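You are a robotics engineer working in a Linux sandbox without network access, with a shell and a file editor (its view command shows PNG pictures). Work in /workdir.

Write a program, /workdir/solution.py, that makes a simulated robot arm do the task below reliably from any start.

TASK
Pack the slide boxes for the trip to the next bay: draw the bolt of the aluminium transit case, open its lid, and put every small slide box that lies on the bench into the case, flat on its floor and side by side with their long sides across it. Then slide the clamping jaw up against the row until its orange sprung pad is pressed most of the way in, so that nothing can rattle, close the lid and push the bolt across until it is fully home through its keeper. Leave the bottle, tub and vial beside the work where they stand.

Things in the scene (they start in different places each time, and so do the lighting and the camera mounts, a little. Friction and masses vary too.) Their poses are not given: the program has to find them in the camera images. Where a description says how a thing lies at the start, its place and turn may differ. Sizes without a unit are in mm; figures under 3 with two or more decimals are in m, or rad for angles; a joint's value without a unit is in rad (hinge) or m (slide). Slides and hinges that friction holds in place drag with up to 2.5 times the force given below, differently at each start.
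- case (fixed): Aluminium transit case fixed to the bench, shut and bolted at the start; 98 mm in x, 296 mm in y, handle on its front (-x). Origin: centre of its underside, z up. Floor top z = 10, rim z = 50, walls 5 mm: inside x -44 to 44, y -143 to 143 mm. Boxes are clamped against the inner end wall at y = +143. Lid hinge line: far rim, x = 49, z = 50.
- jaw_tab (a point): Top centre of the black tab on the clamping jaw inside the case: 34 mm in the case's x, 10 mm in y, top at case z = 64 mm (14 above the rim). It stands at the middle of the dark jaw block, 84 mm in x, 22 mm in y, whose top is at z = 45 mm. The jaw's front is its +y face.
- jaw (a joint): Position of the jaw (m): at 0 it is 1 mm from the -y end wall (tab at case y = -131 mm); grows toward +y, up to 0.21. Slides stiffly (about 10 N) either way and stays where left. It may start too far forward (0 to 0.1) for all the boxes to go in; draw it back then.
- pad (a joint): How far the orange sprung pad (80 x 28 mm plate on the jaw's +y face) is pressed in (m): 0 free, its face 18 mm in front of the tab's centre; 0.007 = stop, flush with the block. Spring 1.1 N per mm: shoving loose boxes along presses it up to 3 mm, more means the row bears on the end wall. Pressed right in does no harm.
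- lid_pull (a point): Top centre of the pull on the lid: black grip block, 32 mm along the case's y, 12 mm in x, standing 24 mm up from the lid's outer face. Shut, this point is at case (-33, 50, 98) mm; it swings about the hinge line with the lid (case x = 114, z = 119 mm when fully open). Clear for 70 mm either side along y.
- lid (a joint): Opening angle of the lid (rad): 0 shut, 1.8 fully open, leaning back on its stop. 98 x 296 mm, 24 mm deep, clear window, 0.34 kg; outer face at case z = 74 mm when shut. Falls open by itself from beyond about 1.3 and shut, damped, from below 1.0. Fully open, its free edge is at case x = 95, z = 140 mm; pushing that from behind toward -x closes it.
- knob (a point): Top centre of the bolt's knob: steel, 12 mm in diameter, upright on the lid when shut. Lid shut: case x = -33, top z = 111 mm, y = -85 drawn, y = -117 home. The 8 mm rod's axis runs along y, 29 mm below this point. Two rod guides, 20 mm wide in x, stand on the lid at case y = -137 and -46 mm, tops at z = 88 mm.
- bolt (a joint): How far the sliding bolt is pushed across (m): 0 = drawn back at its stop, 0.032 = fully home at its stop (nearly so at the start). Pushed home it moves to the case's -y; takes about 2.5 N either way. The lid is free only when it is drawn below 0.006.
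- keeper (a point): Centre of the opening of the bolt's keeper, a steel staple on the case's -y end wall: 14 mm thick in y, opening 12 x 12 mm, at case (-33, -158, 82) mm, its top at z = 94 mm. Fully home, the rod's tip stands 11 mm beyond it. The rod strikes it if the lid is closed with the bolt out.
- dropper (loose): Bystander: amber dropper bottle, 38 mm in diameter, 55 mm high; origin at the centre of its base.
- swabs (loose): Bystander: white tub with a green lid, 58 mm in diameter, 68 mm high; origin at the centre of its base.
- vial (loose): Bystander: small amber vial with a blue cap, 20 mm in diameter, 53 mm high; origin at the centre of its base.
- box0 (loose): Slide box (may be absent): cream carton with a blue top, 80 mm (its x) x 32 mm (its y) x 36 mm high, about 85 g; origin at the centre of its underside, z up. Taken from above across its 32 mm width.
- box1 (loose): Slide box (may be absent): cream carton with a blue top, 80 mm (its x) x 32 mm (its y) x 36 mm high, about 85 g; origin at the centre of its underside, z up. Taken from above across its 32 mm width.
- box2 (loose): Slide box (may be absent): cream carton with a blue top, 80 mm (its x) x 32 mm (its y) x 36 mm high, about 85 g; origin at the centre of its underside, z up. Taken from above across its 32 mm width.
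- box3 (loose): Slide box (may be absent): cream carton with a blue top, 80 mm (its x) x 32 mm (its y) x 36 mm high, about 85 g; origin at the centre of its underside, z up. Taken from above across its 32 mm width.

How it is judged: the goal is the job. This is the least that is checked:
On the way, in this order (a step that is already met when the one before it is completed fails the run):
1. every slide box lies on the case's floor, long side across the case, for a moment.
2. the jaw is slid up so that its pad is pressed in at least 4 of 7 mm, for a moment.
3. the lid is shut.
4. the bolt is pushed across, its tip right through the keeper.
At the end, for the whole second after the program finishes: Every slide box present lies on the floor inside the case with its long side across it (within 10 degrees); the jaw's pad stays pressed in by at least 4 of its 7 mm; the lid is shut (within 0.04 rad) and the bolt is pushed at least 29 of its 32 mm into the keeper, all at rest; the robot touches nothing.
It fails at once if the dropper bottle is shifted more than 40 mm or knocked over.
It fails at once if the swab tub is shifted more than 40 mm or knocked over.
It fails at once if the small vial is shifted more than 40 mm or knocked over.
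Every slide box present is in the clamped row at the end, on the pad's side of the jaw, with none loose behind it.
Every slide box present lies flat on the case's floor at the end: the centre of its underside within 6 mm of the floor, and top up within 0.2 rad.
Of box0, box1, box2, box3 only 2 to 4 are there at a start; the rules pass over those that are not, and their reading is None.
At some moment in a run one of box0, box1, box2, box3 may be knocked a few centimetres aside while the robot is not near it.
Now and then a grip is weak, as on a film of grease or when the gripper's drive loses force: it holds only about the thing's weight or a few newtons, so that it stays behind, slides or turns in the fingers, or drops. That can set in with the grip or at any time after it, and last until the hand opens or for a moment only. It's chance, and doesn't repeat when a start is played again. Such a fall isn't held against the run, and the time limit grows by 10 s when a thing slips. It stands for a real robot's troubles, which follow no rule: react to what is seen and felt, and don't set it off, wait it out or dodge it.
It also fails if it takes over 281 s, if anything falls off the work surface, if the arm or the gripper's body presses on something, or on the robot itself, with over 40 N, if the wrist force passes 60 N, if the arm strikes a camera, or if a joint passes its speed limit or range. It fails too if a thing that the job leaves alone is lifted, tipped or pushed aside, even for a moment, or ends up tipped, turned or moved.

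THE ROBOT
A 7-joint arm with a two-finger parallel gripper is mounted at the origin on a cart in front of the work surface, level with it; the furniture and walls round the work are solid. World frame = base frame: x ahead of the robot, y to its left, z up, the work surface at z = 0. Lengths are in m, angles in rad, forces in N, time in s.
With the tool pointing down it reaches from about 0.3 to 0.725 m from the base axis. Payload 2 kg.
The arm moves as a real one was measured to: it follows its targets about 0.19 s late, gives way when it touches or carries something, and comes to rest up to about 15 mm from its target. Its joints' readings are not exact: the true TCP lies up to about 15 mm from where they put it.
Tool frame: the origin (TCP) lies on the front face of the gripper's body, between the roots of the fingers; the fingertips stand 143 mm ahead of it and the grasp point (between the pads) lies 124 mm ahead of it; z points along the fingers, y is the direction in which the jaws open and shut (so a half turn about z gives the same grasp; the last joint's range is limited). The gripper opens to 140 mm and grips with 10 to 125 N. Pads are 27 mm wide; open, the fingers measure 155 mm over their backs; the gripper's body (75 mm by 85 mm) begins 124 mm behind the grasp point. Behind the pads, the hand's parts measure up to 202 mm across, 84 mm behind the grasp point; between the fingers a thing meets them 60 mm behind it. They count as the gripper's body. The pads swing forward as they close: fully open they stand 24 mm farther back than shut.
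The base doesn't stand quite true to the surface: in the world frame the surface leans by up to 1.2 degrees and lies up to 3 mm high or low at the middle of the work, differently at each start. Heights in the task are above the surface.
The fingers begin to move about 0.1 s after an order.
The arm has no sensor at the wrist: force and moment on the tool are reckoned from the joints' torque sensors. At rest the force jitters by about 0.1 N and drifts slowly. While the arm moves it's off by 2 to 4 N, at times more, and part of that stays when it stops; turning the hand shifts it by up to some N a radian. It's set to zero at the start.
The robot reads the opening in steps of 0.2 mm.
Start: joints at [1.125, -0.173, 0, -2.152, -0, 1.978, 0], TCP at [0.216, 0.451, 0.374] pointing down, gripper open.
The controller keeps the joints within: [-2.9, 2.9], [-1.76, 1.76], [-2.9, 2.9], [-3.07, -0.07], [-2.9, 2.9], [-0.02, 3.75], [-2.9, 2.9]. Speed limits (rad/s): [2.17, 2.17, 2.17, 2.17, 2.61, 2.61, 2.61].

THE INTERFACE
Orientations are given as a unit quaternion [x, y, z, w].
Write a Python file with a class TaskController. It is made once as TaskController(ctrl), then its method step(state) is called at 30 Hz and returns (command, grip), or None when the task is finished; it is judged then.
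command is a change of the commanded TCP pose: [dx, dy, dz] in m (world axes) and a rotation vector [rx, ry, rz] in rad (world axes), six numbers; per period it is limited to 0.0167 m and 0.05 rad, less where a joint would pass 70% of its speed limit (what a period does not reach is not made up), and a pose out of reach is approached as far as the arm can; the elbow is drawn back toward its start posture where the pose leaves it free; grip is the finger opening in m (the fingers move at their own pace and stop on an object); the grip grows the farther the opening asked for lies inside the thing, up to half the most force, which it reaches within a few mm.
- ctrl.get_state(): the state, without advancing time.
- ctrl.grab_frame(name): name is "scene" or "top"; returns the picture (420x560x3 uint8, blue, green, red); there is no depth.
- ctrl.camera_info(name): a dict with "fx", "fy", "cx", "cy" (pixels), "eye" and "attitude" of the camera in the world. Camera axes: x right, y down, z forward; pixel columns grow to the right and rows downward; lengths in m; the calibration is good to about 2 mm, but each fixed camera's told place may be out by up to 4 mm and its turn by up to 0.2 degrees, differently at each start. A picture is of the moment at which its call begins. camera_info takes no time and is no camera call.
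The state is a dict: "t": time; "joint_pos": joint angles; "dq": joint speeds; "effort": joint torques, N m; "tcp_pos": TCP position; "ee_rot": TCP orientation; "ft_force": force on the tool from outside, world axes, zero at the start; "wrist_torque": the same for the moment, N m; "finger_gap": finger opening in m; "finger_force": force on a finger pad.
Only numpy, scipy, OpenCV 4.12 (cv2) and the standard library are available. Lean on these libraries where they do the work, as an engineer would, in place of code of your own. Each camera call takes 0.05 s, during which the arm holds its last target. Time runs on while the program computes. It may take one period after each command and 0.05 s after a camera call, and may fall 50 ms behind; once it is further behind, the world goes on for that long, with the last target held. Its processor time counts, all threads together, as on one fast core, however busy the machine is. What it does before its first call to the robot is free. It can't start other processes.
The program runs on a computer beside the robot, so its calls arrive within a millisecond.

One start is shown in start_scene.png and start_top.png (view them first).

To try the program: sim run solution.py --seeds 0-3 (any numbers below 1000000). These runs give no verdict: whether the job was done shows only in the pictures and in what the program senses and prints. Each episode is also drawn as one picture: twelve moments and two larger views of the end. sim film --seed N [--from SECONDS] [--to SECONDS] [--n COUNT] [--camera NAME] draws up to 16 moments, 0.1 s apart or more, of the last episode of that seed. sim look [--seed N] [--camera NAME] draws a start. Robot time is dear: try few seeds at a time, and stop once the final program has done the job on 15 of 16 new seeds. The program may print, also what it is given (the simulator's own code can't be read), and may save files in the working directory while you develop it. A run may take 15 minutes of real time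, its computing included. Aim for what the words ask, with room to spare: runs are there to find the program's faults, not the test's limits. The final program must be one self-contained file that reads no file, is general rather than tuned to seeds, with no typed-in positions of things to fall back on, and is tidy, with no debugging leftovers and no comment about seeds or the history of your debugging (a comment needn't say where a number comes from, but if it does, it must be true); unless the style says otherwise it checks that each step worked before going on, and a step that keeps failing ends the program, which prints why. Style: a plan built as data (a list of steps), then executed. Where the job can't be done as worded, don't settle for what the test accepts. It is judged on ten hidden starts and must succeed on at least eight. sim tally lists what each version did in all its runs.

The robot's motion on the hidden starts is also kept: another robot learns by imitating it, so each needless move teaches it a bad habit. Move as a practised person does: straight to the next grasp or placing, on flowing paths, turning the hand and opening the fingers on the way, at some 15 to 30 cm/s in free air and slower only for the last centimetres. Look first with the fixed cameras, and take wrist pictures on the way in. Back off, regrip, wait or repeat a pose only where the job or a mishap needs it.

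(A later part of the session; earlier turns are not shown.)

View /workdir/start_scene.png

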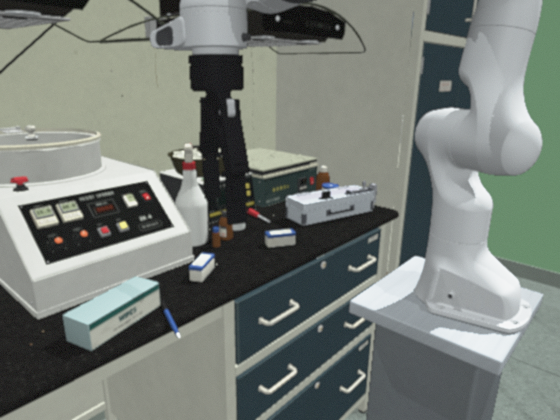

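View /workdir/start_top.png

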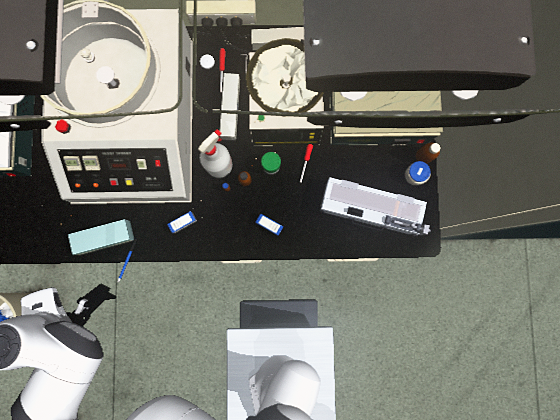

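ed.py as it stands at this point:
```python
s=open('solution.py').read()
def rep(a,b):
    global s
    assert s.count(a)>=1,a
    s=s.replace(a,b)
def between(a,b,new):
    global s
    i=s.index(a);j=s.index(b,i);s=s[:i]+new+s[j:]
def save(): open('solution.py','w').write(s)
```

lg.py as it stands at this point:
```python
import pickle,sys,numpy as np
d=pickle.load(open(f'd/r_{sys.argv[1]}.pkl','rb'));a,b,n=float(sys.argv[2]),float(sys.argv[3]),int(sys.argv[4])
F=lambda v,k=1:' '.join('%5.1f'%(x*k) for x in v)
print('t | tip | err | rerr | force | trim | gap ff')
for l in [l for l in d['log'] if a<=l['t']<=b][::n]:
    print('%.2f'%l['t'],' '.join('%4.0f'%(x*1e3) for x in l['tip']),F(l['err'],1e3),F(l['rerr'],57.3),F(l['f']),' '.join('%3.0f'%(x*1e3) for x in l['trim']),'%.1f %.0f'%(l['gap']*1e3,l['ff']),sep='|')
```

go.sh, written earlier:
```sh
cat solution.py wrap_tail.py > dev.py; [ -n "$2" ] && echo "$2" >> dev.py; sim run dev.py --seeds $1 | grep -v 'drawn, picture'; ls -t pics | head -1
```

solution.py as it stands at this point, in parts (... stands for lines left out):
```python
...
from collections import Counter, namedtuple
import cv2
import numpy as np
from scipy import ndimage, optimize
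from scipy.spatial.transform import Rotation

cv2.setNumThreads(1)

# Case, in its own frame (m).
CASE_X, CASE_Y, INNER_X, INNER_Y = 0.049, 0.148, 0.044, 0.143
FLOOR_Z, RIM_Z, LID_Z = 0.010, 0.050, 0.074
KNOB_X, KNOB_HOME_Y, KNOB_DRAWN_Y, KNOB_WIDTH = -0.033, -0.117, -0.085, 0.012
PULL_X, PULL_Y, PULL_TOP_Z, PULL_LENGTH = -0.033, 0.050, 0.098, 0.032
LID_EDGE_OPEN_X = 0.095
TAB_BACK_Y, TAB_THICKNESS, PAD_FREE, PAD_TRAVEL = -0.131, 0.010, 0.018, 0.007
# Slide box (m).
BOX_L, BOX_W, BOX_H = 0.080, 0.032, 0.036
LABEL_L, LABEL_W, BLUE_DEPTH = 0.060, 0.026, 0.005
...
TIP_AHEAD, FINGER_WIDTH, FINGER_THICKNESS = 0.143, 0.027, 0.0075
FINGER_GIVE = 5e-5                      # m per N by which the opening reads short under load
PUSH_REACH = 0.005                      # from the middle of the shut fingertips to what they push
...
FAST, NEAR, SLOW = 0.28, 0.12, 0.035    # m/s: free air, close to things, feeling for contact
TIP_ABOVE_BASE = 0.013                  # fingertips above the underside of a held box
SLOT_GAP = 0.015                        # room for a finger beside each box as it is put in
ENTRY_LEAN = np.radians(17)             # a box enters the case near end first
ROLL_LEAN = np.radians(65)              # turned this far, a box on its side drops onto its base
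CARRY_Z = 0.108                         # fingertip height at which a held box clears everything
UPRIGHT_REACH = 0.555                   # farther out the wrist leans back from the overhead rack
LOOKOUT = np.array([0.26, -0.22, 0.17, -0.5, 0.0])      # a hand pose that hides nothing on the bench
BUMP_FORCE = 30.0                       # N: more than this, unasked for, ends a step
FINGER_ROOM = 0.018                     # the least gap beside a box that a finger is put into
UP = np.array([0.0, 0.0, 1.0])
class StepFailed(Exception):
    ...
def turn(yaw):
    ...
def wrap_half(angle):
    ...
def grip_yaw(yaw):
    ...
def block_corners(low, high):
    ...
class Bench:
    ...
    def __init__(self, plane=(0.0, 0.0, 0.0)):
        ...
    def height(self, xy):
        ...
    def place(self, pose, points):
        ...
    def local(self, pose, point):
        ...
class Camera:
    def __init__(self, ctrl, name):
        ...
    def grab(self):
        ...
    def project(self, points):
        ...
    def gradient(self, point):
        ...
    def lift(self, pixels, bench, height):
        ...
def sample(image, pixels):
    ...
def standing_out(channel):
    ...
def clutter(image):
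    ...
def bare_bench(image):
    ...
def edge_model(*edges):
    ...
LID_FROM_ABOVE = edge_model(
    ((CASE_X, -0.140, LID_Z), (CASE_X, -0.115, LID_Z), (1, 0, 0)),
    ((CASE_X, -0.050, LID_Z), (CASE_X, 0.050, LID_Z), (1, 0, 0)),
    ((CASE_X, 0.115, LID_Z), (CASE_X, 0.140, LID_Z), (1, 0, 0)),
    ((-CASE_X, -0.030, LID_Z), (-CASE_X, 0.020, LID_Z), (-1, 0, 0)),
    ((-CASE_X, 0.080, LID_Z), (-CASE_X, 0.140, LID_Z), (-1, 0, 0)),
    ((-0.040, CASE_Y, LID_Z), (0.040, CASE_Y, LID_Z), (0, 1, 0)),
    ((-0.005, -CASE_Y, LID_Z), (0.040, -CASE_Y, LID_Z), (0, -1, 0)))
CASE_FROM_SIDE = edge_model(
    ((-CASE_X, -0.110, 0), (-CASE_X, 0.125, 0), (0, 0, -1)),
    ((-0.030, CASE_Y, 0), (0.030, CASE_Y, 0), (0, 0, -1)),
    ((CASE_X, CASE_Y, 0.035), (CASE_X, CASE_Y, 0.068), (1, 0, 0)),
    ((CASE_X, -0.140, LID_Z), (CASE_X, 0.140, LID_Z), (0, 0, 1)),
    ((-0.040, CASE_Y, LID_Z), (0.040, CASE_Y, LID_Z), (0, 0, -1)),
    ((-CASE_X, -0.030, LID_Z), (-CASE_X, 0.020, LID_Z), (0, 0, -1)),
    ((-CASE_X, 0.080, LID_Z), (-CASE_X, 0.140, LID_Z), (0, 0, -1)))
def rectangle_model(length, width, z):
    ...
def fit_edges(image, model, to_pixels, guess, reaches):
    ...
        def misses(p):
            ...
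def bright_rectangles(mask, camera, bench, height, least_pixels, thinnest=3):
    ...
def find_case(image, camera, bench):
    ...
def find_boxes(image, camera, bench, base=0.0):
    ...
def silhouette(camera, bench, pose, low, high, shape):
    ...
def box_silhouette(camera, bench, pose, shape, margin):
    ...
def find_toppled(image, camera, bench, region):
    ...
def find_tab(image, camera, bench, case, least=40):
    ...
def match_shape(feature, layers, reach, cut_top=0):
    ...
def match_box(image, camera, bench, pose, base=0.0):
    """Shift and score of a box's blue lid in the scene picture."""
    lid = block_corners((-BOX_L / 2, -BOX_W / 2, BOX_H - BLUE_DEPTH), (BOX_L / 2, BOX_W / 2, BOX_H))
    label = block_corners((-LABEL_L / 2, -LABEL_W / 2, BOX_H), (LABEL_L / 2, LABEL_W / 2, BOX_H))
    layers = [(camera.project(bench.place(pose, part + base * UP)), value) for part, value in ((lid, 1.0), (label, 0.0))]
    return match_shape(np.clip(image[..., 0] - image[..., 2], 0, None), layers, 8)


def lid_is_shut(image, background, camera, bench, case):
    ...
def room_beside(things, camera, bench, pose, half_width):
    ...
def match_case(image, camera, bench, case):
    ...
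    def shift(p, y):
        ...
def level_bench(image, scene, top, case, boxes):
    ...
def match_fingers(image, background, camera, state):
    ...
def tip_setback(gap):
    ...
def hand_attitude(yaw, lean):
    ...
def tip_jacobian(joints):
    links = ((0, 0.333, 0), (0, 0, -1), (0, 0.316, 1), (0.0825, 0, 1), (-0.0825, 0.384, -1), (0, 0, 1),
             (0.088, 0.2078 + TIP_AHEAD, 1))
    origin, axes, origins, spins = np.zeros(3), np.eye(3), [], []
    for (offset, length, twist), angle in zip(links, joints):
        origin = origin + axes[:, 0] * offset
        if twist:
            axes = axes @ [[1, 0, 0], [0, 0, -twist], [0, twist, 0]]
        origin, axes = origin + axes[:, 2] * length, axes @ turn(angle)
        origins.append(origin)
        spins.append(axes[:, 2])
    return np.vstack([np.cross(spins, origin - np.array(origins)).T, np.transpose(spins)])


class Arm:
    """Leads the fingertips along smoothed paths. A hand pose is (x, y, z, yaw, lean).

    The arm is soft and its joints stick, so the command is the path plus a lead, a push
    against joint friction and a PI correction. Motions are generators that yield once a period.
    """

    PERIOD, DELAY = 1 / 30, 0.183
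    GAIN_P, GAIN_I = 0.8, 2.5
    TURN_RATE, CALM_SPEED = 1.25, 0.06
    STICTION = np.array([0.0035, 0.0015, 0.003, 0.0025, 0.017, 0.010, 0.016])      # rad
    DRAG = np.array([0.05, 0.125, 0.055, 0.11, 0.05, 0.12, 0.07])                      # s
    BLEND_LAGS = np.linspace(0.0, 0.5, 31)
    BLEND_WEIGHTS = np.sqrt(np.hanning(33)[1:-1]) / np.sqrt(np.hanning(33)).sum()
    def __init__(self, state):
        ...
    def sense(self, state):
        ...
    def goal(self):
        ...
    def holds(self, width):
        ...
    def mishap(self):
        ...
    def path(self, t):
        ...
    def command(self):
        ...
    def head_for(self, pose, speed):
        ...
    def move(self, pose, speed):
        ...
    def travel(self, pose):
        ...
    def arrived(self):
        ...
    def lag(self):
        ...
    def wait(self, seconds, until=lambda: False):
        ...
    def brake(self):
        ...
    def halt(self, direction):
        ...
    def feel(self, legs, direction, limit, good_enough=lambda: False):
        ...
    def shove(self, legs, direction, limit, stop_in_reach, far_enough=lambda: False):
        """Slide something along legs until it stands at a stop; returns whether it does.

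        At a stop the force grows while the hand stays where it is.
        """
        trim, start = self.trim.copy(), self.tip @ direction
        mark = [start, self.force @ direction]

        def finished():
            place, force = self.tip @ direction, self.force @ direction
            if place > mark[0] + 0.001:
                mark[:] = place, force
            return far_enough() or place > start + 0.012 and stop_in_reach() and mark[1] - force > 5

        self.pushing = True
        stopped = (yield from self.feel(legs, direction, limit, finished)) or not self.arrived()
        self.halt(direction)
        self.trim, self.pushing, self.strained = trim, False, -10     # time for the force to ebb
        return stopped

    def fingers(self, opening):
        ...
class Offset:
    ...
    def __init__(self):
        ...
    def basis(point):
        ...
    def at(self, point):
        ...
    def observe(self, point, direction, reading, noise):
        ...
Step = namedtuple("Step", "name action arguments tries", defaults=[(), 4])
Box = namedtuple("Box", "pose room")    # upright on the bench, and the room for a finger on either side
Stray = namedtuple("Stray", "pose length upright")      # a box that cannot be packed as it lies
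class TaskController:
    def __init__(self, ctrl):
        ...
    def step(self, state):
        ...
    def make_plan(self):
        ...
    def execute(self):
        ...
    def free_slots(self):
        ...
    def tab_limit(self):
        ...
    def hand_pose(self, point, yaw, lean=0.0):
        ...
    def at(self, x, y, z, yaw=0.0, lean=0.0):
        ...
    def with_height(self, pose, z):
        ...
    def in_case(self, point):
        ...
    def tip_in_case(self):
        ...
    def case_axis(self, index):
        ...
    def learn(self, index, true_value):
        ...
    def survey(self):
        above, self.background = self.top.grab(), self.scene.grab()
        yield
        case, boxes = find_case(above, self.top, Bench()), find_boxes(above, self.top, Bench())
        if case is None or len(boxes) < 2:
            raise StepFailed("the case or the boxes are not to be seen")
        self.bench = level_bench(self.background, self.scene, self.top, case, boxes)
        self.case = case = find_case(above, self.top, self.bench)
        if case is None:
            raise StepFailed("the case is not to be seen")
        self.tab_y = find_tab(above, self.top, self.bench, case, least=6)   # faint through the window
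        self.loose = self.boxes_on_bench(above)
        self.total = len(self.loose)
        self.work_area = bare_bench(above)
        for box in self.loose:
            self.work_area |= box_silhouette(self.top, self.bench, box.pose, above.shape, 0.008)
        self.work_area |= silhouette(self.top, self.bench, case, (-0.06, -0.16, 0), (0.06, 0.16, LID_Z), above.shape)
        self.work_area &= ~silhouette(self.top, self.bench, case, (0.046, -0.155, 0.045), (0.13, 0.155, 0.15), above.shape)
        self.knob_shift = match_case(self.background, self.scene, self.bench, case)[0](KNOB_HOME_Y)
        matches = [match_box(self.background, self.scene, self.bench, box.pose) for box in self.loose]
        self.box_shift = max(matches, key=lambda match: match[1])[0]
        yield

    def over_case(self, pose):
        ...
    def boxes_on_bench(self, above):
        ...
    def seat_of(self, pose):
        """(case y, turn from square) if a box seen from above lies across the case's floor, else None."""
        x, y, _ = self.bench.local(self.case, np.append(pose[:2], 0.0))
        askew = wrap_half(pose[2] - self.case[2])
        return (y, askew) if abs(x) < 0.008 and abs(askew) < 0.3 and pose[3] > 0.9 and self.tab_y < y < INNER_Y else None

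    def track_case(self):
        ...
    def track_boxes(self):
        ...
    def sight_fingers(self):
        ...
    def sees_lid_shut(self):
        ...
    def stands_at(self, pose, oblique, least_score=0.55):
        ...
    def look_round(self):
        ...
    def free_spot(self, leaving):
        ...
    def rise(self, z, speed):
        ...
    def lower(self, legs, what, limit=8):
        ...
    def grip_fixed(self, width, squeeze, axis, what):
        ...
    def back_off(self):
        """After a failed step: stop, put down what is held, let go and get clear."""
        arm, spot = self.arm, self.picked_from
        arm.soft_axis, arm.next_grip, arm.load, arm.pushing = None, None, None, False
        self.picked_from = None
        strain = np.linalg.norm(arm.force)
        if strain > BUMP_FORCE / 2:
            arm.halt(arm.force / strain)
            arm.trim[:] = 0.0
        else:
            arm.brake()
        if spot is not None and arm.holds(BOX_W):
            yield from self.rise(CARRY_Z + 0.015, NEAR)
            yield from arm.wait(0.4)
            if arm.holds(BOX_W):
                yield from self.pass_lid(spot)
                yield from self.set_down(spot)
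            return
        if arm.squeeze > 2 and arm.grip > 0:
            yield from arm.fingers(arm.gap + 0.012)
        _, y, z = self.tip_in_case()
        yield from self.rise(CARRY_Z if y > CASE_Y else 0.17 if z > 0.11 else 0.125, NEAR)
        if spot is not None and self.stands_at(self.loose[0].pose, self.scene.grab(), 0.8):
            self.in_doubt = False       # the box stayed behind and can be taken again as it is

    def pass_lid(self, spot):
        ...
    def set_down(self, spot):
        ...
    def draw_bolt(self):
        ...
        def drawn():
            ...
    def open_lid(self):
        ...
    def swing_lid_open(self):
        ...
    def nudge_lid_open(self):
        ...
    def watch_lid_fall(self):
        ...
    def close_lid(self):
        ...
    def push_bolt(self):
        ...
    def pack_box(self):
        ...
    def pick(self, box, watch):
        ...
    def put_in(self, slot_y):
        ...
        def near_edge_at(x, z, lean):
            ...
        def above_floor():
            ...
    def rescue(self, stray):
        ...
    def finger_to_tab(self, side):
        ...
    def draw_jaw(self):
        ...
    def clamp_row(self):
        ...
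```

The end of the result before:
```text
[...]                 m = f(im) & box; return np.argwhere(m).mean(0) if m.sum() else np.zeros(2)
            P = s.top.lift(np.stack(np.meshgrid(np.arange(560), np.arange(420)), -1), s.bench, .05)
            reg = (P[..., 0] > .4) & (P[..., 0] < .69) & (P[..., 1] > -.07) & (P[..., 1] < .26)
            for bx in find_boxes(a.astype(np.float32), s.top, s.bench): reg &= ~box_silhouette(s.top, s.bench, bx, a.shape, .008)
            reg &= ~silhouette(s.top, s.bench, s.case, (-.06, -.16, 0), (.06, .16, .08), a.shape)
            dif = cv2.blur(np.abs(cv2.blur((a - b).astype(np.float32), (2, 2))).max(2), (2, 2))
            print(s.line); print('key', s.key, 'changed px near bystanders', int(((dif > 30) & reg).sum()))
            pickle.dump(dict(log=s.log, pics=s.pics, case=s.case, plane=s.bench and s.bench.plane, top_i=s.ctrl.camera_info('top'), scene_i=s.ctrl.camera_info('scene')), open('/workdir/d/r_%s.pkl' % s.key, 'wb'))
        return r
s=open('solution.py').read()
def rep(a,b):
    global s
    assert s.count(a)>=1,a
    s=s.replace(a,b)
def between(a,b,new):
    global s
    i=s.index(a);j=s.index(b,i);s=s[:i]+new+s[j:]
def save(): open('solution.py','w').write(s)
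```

```bash
cd /workdir && python3 - <<'E'
from ed import *
rep("CASE_X, CASE_Y, INNER_X, INNER_Y = 0.049, 0.148, 0.044, 0.143","CASE_X, CASE_Y, INNER_Y = 0.049, 0.148, 0.143")
rep("""    layers = [(camera.project(bench.place(pose, part + base * UP)), value) for part, value in ((lid, 1.0), (label, 0.0))]
""","""    layers = [(camera.project(bench.place(pose, part + base * UP)), value)
              for part, value in ((lid, 1.0), (label, 0.0))]
""")
rep("""        self.work_area &= ~silhouette(self.top, self.bench, case, (0.046, -0.155, 0.045), (0.13, 0.155, 0.15), above.shape)
""","""        open_lid = silhouette(self.top, self.bench, case, (0.046, -0.155, 0.045), (0.13, 0.155, 0.15), above.shape)
        self.work_area &= ~open_lid
""")
rep("""        return (y, askew) if abs(x) < 0.008 and abs(askew) < 0.3 and pose[3] > 0.9 and self.tab_y < y < INNER_Y else None
""","""        flat_and_across = abs(x) < 0.008 and abs(askew) < 0.3 and pose[3] > 0.9
        return (y, askew) if flat_and_across and self.tab_y < y < INNER_Y else None
""")
rep("0.12, 0.07])                      # s","0.12, 0.07])                  # s")
rep("""        self.trim, self.pushing, self.strained = trim, False, -10     # time for the force to ebb
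""","""        self.trim, self.pushing = trim, False
        self.strained = -10         # gives the force ten more periods to ebb
""")
save()
E
grep -n 'STICTION = \|DRAG = ' solution.py; awk 'length>120{print FILENAME":"NR}' solution.py; python3 -m pyflakes solution.py 2>&1 | head; for c in $(grep -oE '\b[A-Z][A-Z_]{2,}\b' solution.py | sort -u); do n=$(grep -cw $c solution.py); [ $n -lt 2 ] && echo "once: $c"; done
sh go.sh 1 "SLIP={'cde6ce':[(PULL_LENGTH,0,.058)]}"
```

```text
416:    STICTION = np.array([0.0035, 0.0015, 0.003, 0.0025, 0.017, 0.010, 0.016])      # rad
417:    DRAG = np.array([0.05, 0.125, 0.055, 0.11, 0.05, 0.12, 0.07])                  # s
once: CHAIN_APPROX_NONE
once: INTER_CUBIC
once: MORPH_OPEN
once: MORPH_TOPHAT
once: RETR_LIST
seed 1: ran (47.45 s, 0.15 s of it while the program computed)
  peaks (forces smoothed over 0.04 s; joint_speed as a share of its limit): {'wrist_N': 33.48, 'joint_speed': 0.58}
  printed:
    11.3 s, open the lid: it slipped out of the fingers
    12.2 s, open the lid: the hand ran into something
    Done: the boxes are clamped and the case is shut and bolted.
     | 0.0 survey the bench | 0.2 draw the bolt | 6.9 open the lid off[ 5. -8.  4.] n=2 jaw=0.005 case[ 0.51 -0.24 -0.28] | 11.7 open the lid off[  4. -14.   4.] n=2 jaw=0.005 case[ 0.51 -0.24 -0.28] | 12.8 open the lid off[  4. -14.   4.] n=2 jaw=0.005 case[ 0.51 -0.24 -0.28] | 17.6 pack box 1 x=-4.7 z=27.0 | 24.5 pack box 2 x=-4.8 z=25.3 | 33.8 clamp the row y=58.4 | 39.6 close the lid (jaw err 0.4) | 42.8 push the bolt home y=-105.3
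    key cde6ce changed px near bystanders 0
1 run
film_69_1.png
```

```bash
cd /workdir && python3 lg.py cde6ce 10.8 18 4; sim film --seed 1 --from 11 --to 17.5 --n 16
```

```text
t | tip | err | rerr | force | trim | gap ff
10.80|  16   48  132| -9.7  -1.7   0.9| -0.3   0.5   0.1| -7.6  -0.2  -1.3|  7   1   4|30.8 19
10.93|  32   48  137| -6.9  -1.7   3.2| -0.3   0.4   0.1| -8.7   0.3   1.5|  9   1   3|30.8 20
11.07|  48   49  139| -3.8  -1.5   4.7| -0.3   0.1   0.1| -8.3   1.3   4.0|  9   1   2|30.8 21
11.20|  64   49  138| -1.0  -1.2   5.5| -0.3  -0.2   0.0| -8.2  -0.4   4.9|  9   2   1|30.8 21
11.33|  80   50  135|  3.0   0.1   4.9| -0.1  -0.6  -0.2| -3.7  -0.1   0.7|  9   2  -1|43.1 0
11.47|  90   51  126|  5.1   1.0  -1.9|  0.1  -0.5  -0.4| -2.4  -0.1   0.1|  8   1  -1|44.0 0
11.60|  91   50  120|  2.4  -0.1  -6.9|  0.1   0.1  -0.5| -0.8  -5.3  -2.8|  7   1   1|31.6 12
11.78|  89   50  121| -0.8  -0.4 -13.7|  0.1   0.6  -0.3| -3.3  -0.9 -11.9|  7   1   2|31.0 23
11.97|  82   50  124| -7.3  -0.5 -29.1|  0.2   1.8  -0.3| -3.8  -2.5 -22.1|  7   1   6|31.0 23
12.15|  76   49  126| -6.8   3.4   0.8|  0.3   3.1  -0.2| -5.4  -3.1 -31.4|  1  -0  -0|31.0 23
12.28|  77   49  128| -5.7   3.1   2.2|  0.3   2.9  -0.1| -5.8  -0.4  -5.8|  3  -1  -1|36.9 0
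12.42|  98   46  146| 15.2   0.4  20.6| -0.1  -1.4  -0.2| -2.9  -0.2   5.5|  0  -2  -6|42.9 0
12.55|  85   44  126|  3.1  -1.9   1.0| -0.1  -1.1  -0.5| -3.0   2.8   3.2| -3  -2  -9|43.1 2
12.68|  74   46  109| -8.7  -0.0 -16.6|  0.0   0.5  -0.4| -5.6   1.6   0.3| -2  -1  -6|42.9 0
12.87|  85   45  128|  2.2  -0.8  -6.7| -0.1  -0.7  -0.3| -4.6   1.7  -0.3| -1  -1  -4|42.9 0
13.05|  85   46  153|  2.9  -0.3   0.2|  0.0  -0.7  -0.3| -3.6   0.0   1.0| -1  -1  -3|42.9 0
13.23|  81   46  164| -1.5   0.4  -2.7|  0.1  -0.5  -0.2| -4.9  -0.3   0.4| -1  -1  -3|42.9 0
13.47|  81   46  165| -1.2   0.4  -4.6|  0.1  -0.5  -0.2| -4.1   0.4   0.1| -1  -1  -1|42.9 0
13.65|  82   46  167| -0.2   0.3  -2.7|  0.1  -0.6  -0.2| -4.1   0.4  -0.0| -1  -2  -0|42.9 0
13.83|  82   46  168| -0.6   0.3  -1.8|  0.1  -0.4  -0.2| -3.9   0.8  -0.6| -1  -2   0|42.9 0
14.02|  81   46  168| -0.9   0.4  -1.6|  0.1  -0.4  -0.1| -4.1   1.0  -0.8| -0  -2   1|42.9 0
14.25|  81   46  169| -0.9   0.4  -0.9|  0.1  -0.3  -0.1| -4.0   1.2  -0.5|  0  -2   1|42.9 0
14.43|  81   46  170| -0.9   0.4  -0.4|  0.1  -0.3  -0.1| -4.5   1.0  -1.0|  0  -2   2|42.9 0
14.62|  82   46  169| -0.8   0.4  -0.5|  0.1  -0.2  -0.1| -4.5   1.1  -1.0|  1  -2   2|42.9 0
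14.80|  82   46  169| -0.5   0.4  -0.6|  0.1  -0.2  -0.1| -4.6   1.2  -0.7|  1  -2   2|42.9 0
14.98|  82   46  170| -0.4   0.4  -0.4|  0.1  -0.1  -0.1| -4.6   1.3  -0.6|  1  -2   2|42.9 0
15.22|  82   46  170| -0.3   0.4  -0.2|  0.1  -0.1  -0.1| -4.8   1.0  -0.6|  1  -3   2|42.9 0
15.35|  82   46  170| -0.3   0.4  -0.2|  0.1  -0.1  -0.1| -4.7   1.0  -0.6|  1  -3   2|42.9 0
15.48|  81   46  169| -0.9   0.4  -0.5|  0.1   0.0  -0.0| -4.3   0.6  -0.1|  1  -3   2|20.6 0
15.62|  76   46  167| -2.5  -0.3  -2.8| -0.0   0.7   0.1| -4.5  -0.1  -1.4|  2  -3   3|0.0 0
15.75|  66   45  167|  2.2  -1.8  -4.0| -0.2   0.9   0.3| -4.2   0.9  -1.3|  2  -3   3|0.0 0
15.88|  40   45  169|  5.2  -2.2  -2.5| -0.1   1.1   0.2| -4.2  -0.0  -1.0|  2  -3   3|0.0 0
16.02|   3   47  174|  3.9  -2.0   1.2| -0.1   0.9   0.3| -5.6  -1.0   2.0|  1  -3   3|0.0 0
16.15| -26   48  173|  1.8  -1.3   3.2| -0.1   0.4   0.5| -4.4  -1.5   0.6|  1  -3   3|0.0 0
16.28| -42   50  162|  0.4  -0.4   1.8| -0.0   0.2   0.5| -4.8   0.9   1.2|  1  -2   2|0.0 0
16.42| -45   50  144| -0.1  -0.1  -1.3| -0.0   0.2   0.5| -4.4  -0.9   1.4|  1  -2   2|0.0 0
16.55| -44   50  128| -0.2  -0.3  -3.1| -0.0   0.4   0.5| -5.2   0.4   0.2|  1  -2   3|0.0 0
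16.68| -38   49  118| -0.1  -0.9  -2.3| -0.1   0.2   0.5| -6.1   0.1   1.1|  1  -2   3|0.0 0
16.82| -30   49  116| -2.8  -1.2  -0.0| -0.1   0.2   0.5| -6.8  -0.5   0.4|  1  -2   3|0.0 0
16.95| -14   49  117| -3.0  -1.0   1.6| -0.2  -0.1   0.5| -6.4   0.1   0.4|  2  -2   3|0.0 0
17.08|   3   49  116| -1.4  -1.1   1.0| -0.2  -0.2   0.4| -4.8  -0.2   0.6|  2  -2   3|0.0 0
17.22|  18   48  114| -1.7  -1.7  -0.9| -0.3   0.0   0.5| -5.5   1.7   0.3|  2  -2   3|0.0 0
17.35|  30   48  116| -1.9  -2.3  -2.0| -0.3   0.2   0.5| -3.8   0.8  -1.8|  2  -1   3|0.0 0
17.48|  36   48  126| -0.2  -2.6  -0.5| -0.3   0.2   0.5| -3.4   1.1  -0.8|  3  -1   3|0.0 0
17.77|  32   48  155|  4.3  -2.7  -1.2| -0.2  -0.0   0.4| -4.9   2.1  -0.1|  2  -1   3|0.0 0
17.90|  27   53  165|  2.2  -5.4  -1.9| -0.1   0.1   0.0| -4.6  -0.0   0.2|  2  -0   4|22.3 0
picture: /workdir/pics/part_4_1.png
```

View /workdir/pics/part_4_1.png

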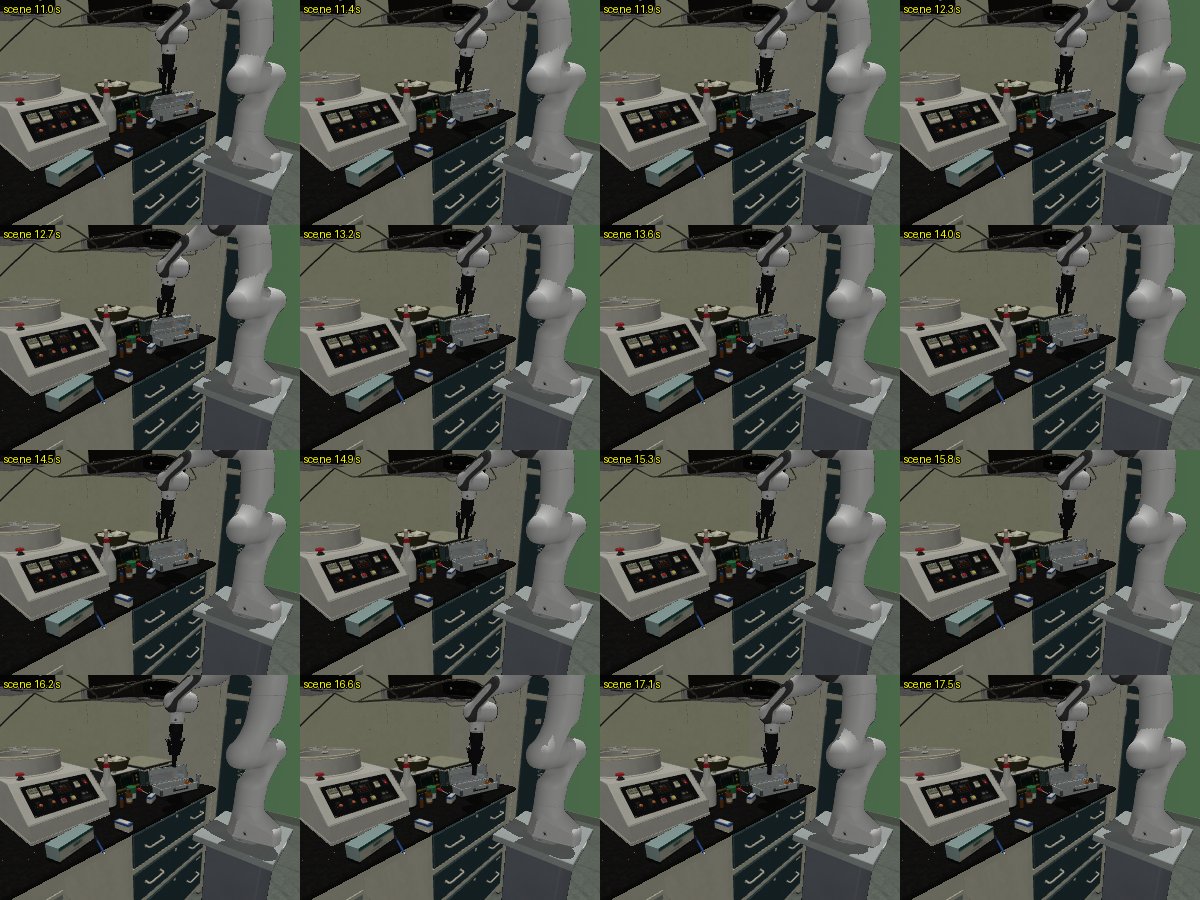

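```bash
cd /workdir && python3 - <<'E'
from ed import *
rep("""        arm, spot = self.arm, self.picked_from
        arm.soft_axis,""","""        arm, spot, held = self.arm, self.picked_from, self.arm.load or 0.0
        arm.soft_axis,""")
rep("""        if arm.squeeze > 2 and arm.grip > 0:
            yield from arm.fingers(arm.gap + 0.012)
""","""        if (arm.squeeze > 2 and arm.grip > 0) or (held and spot is None):
            yield from arm.fingers(max(arm.gap, held) + 0.012)
""")
save()
E
sh go.sh 1 "SLIP={'cde6ce':[(PULL_LENGTH,0,.035)]}"; python3 lg.py cde6ce 10.8 13 4
```

```text
seed 1: ran (47.51 s, 0.16 s of it while the program computed)
  peaks (forces smoothed over 0.04 s; joint_speed as a share of its limit): {'wrist_N': 30.11, 'joint_speed': 0.58}
  printed:
    11.1 s, open the lid: it slipped out of the fingers
    Done: the boxes are clamped and the case is shut and bolted.
     | 0.0 survey the bench | 0.3 draw the bolt | 6.9 open the lid off[ 5. -8.  4.] n=2 jaw=0.005 case[ 0.51 -0.24 -0.28] | 11.6 open the lid off[  4. -14.   4.] n=2 jaw=0.005 case[ 0.51 -0.24 -0.28] | 17.4 pack box 1 x=-5.4 z=25.8 | 24.3 pack box 2 x=-4.5 z=25.4 | 33.6 clamp the row y=58.7 | 39.4 close the lid (jaw err 0.7) | 42.6 push the bolt home y=-105.3
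    key cde6ce changed px near bystanders 0
1 run
film_70_1.png
t | tip | err | rerr | force | trim | gap ff
10.81|  16   48  132| -9.7  -1.7   0.9| -0.3   0.5   0.1| -7.5  -0.1  -1.8|  7   1   4|30.8 19
10.94|  32   48  137| -6.9  -1.7   3.2| -0.3   0.4   0.1| -8.8   0.7   1.3|  9   1   3|30.8 20
11.07|  48   49  139| -3.8  -1.5   4.7| -0.3   0.1   0.1| -8.5   1.5   4.5|  9   1   2|30.8 21
11.21|  71   51  137|  6.0   1.2   4.1|  0.1  -1.2  -0.3| -3.9  -0.7   0.9|  9   1   2|44.0 0
11.34|  82   52  128|  5.4   1.5  -2.2|  0.1  -0.7  -0.3| -3.9   0.1  -0.4|  8   1   2|44.0 0
11.47|  87   50  122|  1.8  -0.0  -5.3|  0.0   0.1  -0.4| -2.8  -0.7  -1.0|  7   1   3|48.8 0
11.61|  92   49  126|  2.8  -1.2  -2.0| -0.0  -0.0  -0.5| -3.7  -0.0  -1.4|  7   1   4|48.8 0
11.79|  96   49  137|  6.1  -0.8  -0.7| -0.0  -0.6  -0.4| -3.9  -0.6  -2.2|  6   1   4|48.8 0
12.03|  93   50  160|  3.7   0.1  -0.5|  0.1  -0.3  -0.4| -2.8  -1.3  -1.2|  5   1   4|48.8 0
12.21|  93   50  172|  3.7   0.2   3.2|  0.1  -0.6  -0.4| -3.3  -0.7  -0.1|  4   1   3|48.8 0
12.39|  92   50  171|  3.0   0.2   1.4|  0.1  -0.4  -0.4| -3.2  -1.1  -0.4|  3   1   3|48.8 0
12.57|  92   50  171|  2.7   0.2   0.6|  0.1  -0.3  -0.3| -3.7  -0.7   0.7|  2   1   2|48.8 0
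12.76|  92   50  171|  2.8   0.2   0.6|  0.1  -0.3  -0.2| -4.0  -0.6   1.0|  1   1   2|48.8 0
12.94|  92   50  170|  2.6   0.2   0.5|  0.1  -0.3  -0.2| -3.7  -0.5   1.1|  0   1   2|54.2 0
```

```bash
cd /workdir && md5sum solution.py && sim run solution.py --seeds 200-203; ls -t pics | head -4
```

```text
ec8e4e0a43efb9482307b606e0c9ae14  solution.py
seed 200: ran (78.53 s, 0.12 s of it while the program computed)
  peaks (forces smoothed over 0.04 s; joint_speed as a share of its limit): {'wrist_N': 29.51, 'joint_speed': 0.55}
  printed:
    22.9 s, pack box 2: it slipped out of the fingers
    29.2 s, pack box 2: it slipped out of the fingers
    45.6 s, pack box 4: there is no room for the fingers beside the box
    Done: the boxes are clamped and the case is shut and bolted.
seed 201: ran (62.89 s, 0.11 s of it while the program computed)
  peaks (forces smoothed over 0.04 s; joint_speed as a share of its limit): {'wrist_N': 27.32, 'joint_speed': 0.56}
  printed:
    Done: the boxes are clamped and the case is shut and bolted.
seed 202: ran (61.2 s, 0.12 s of it while the program computed)
  peaks (forces smoothed over 0.04 s; joint_speed as a share of its limit): {'wrist_N': 25.29, 'joint_speed': 0.56}
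  printed:
    Done: the boxes are clamped and the case is shut and bolted.
seed 203: ran (55.67 s, 0.1 s of it while the program computed)
  peaks (forces smoothed over 0.04 s; joint_speed as a share of its limit): {'wrist_N': 30.97, 'joint_speed': 0.57}
  printed:
    47.5 s, close the lid: the lid is not shut
    Done: the boxes are clamped and the case is shut and bolted.
seed 200 drawn, picture: /workdir/pics/film_74_200.png
seed 201 drawn, picture: /workdir/pics/film_74_201.png
seed 202 drawn, picture: /workdir/pics/film_74_202.png
seed 203 drawn, picture: /workdir/pics/film_74_203.png
4 run
film_74_203.png
film_74_202.png
film_74_201.png
film_74_200.png
```

View /workdir/pics/film_74_200.png

View /workdir/pics/film_74_203.png

```bash
cd /workdir && sim film --seed 203 --from 41 --to 51 --n 16; sim film --seed 200 --from 20 --to 62 --n 16 --camera top
```

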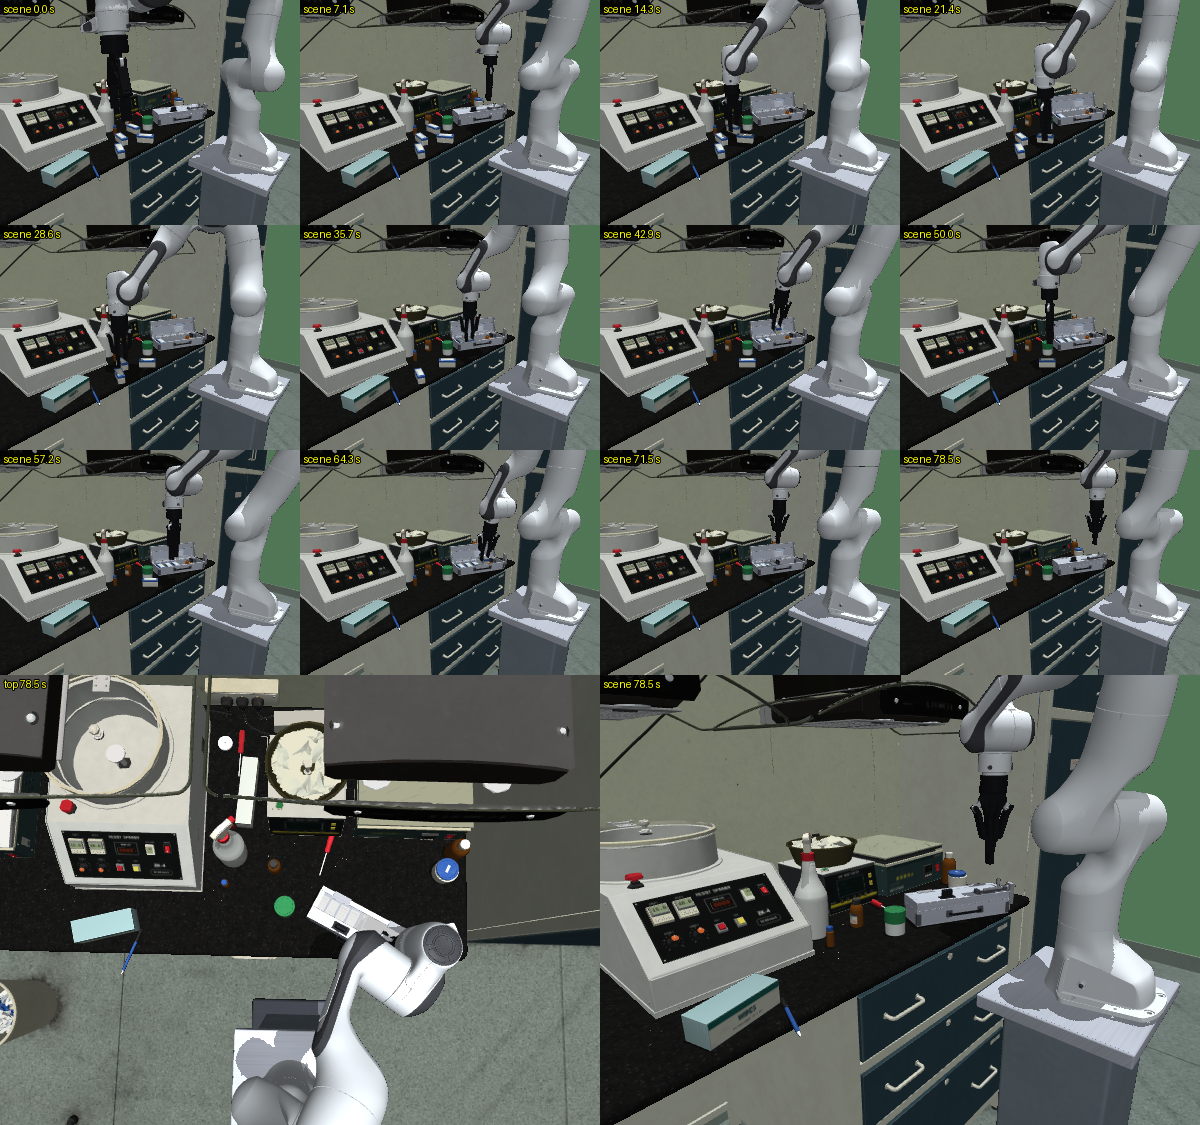

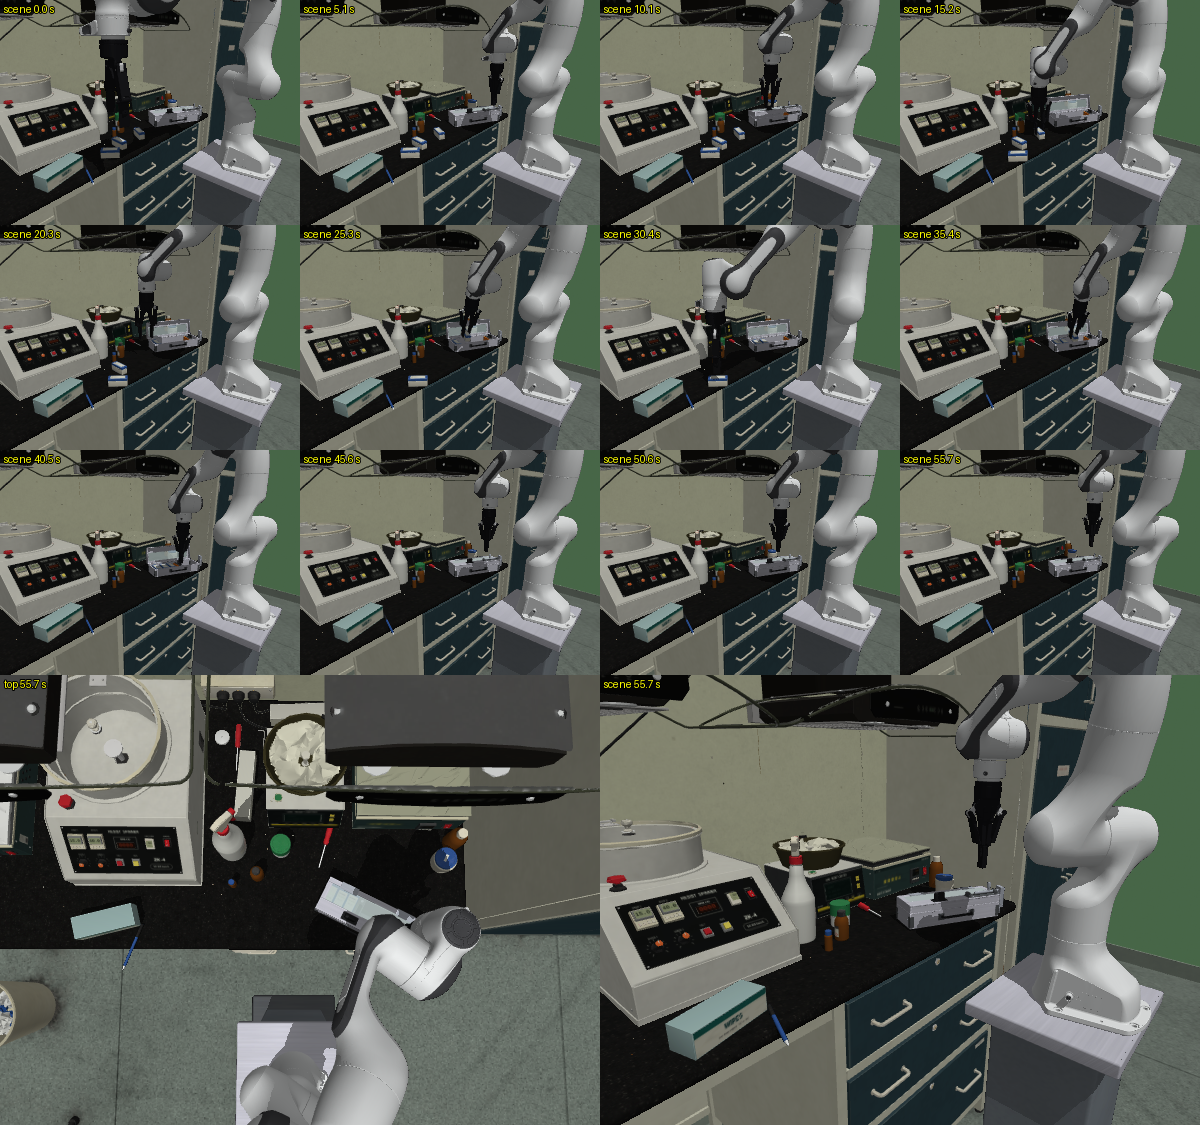

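```text
picture: /workdir/pics/part_5_203.png
picture: /workdir/pics/part_6_200.png
```

View /workdir/pics/part_5_203.png

View /workdir/pics/part_6_200.png

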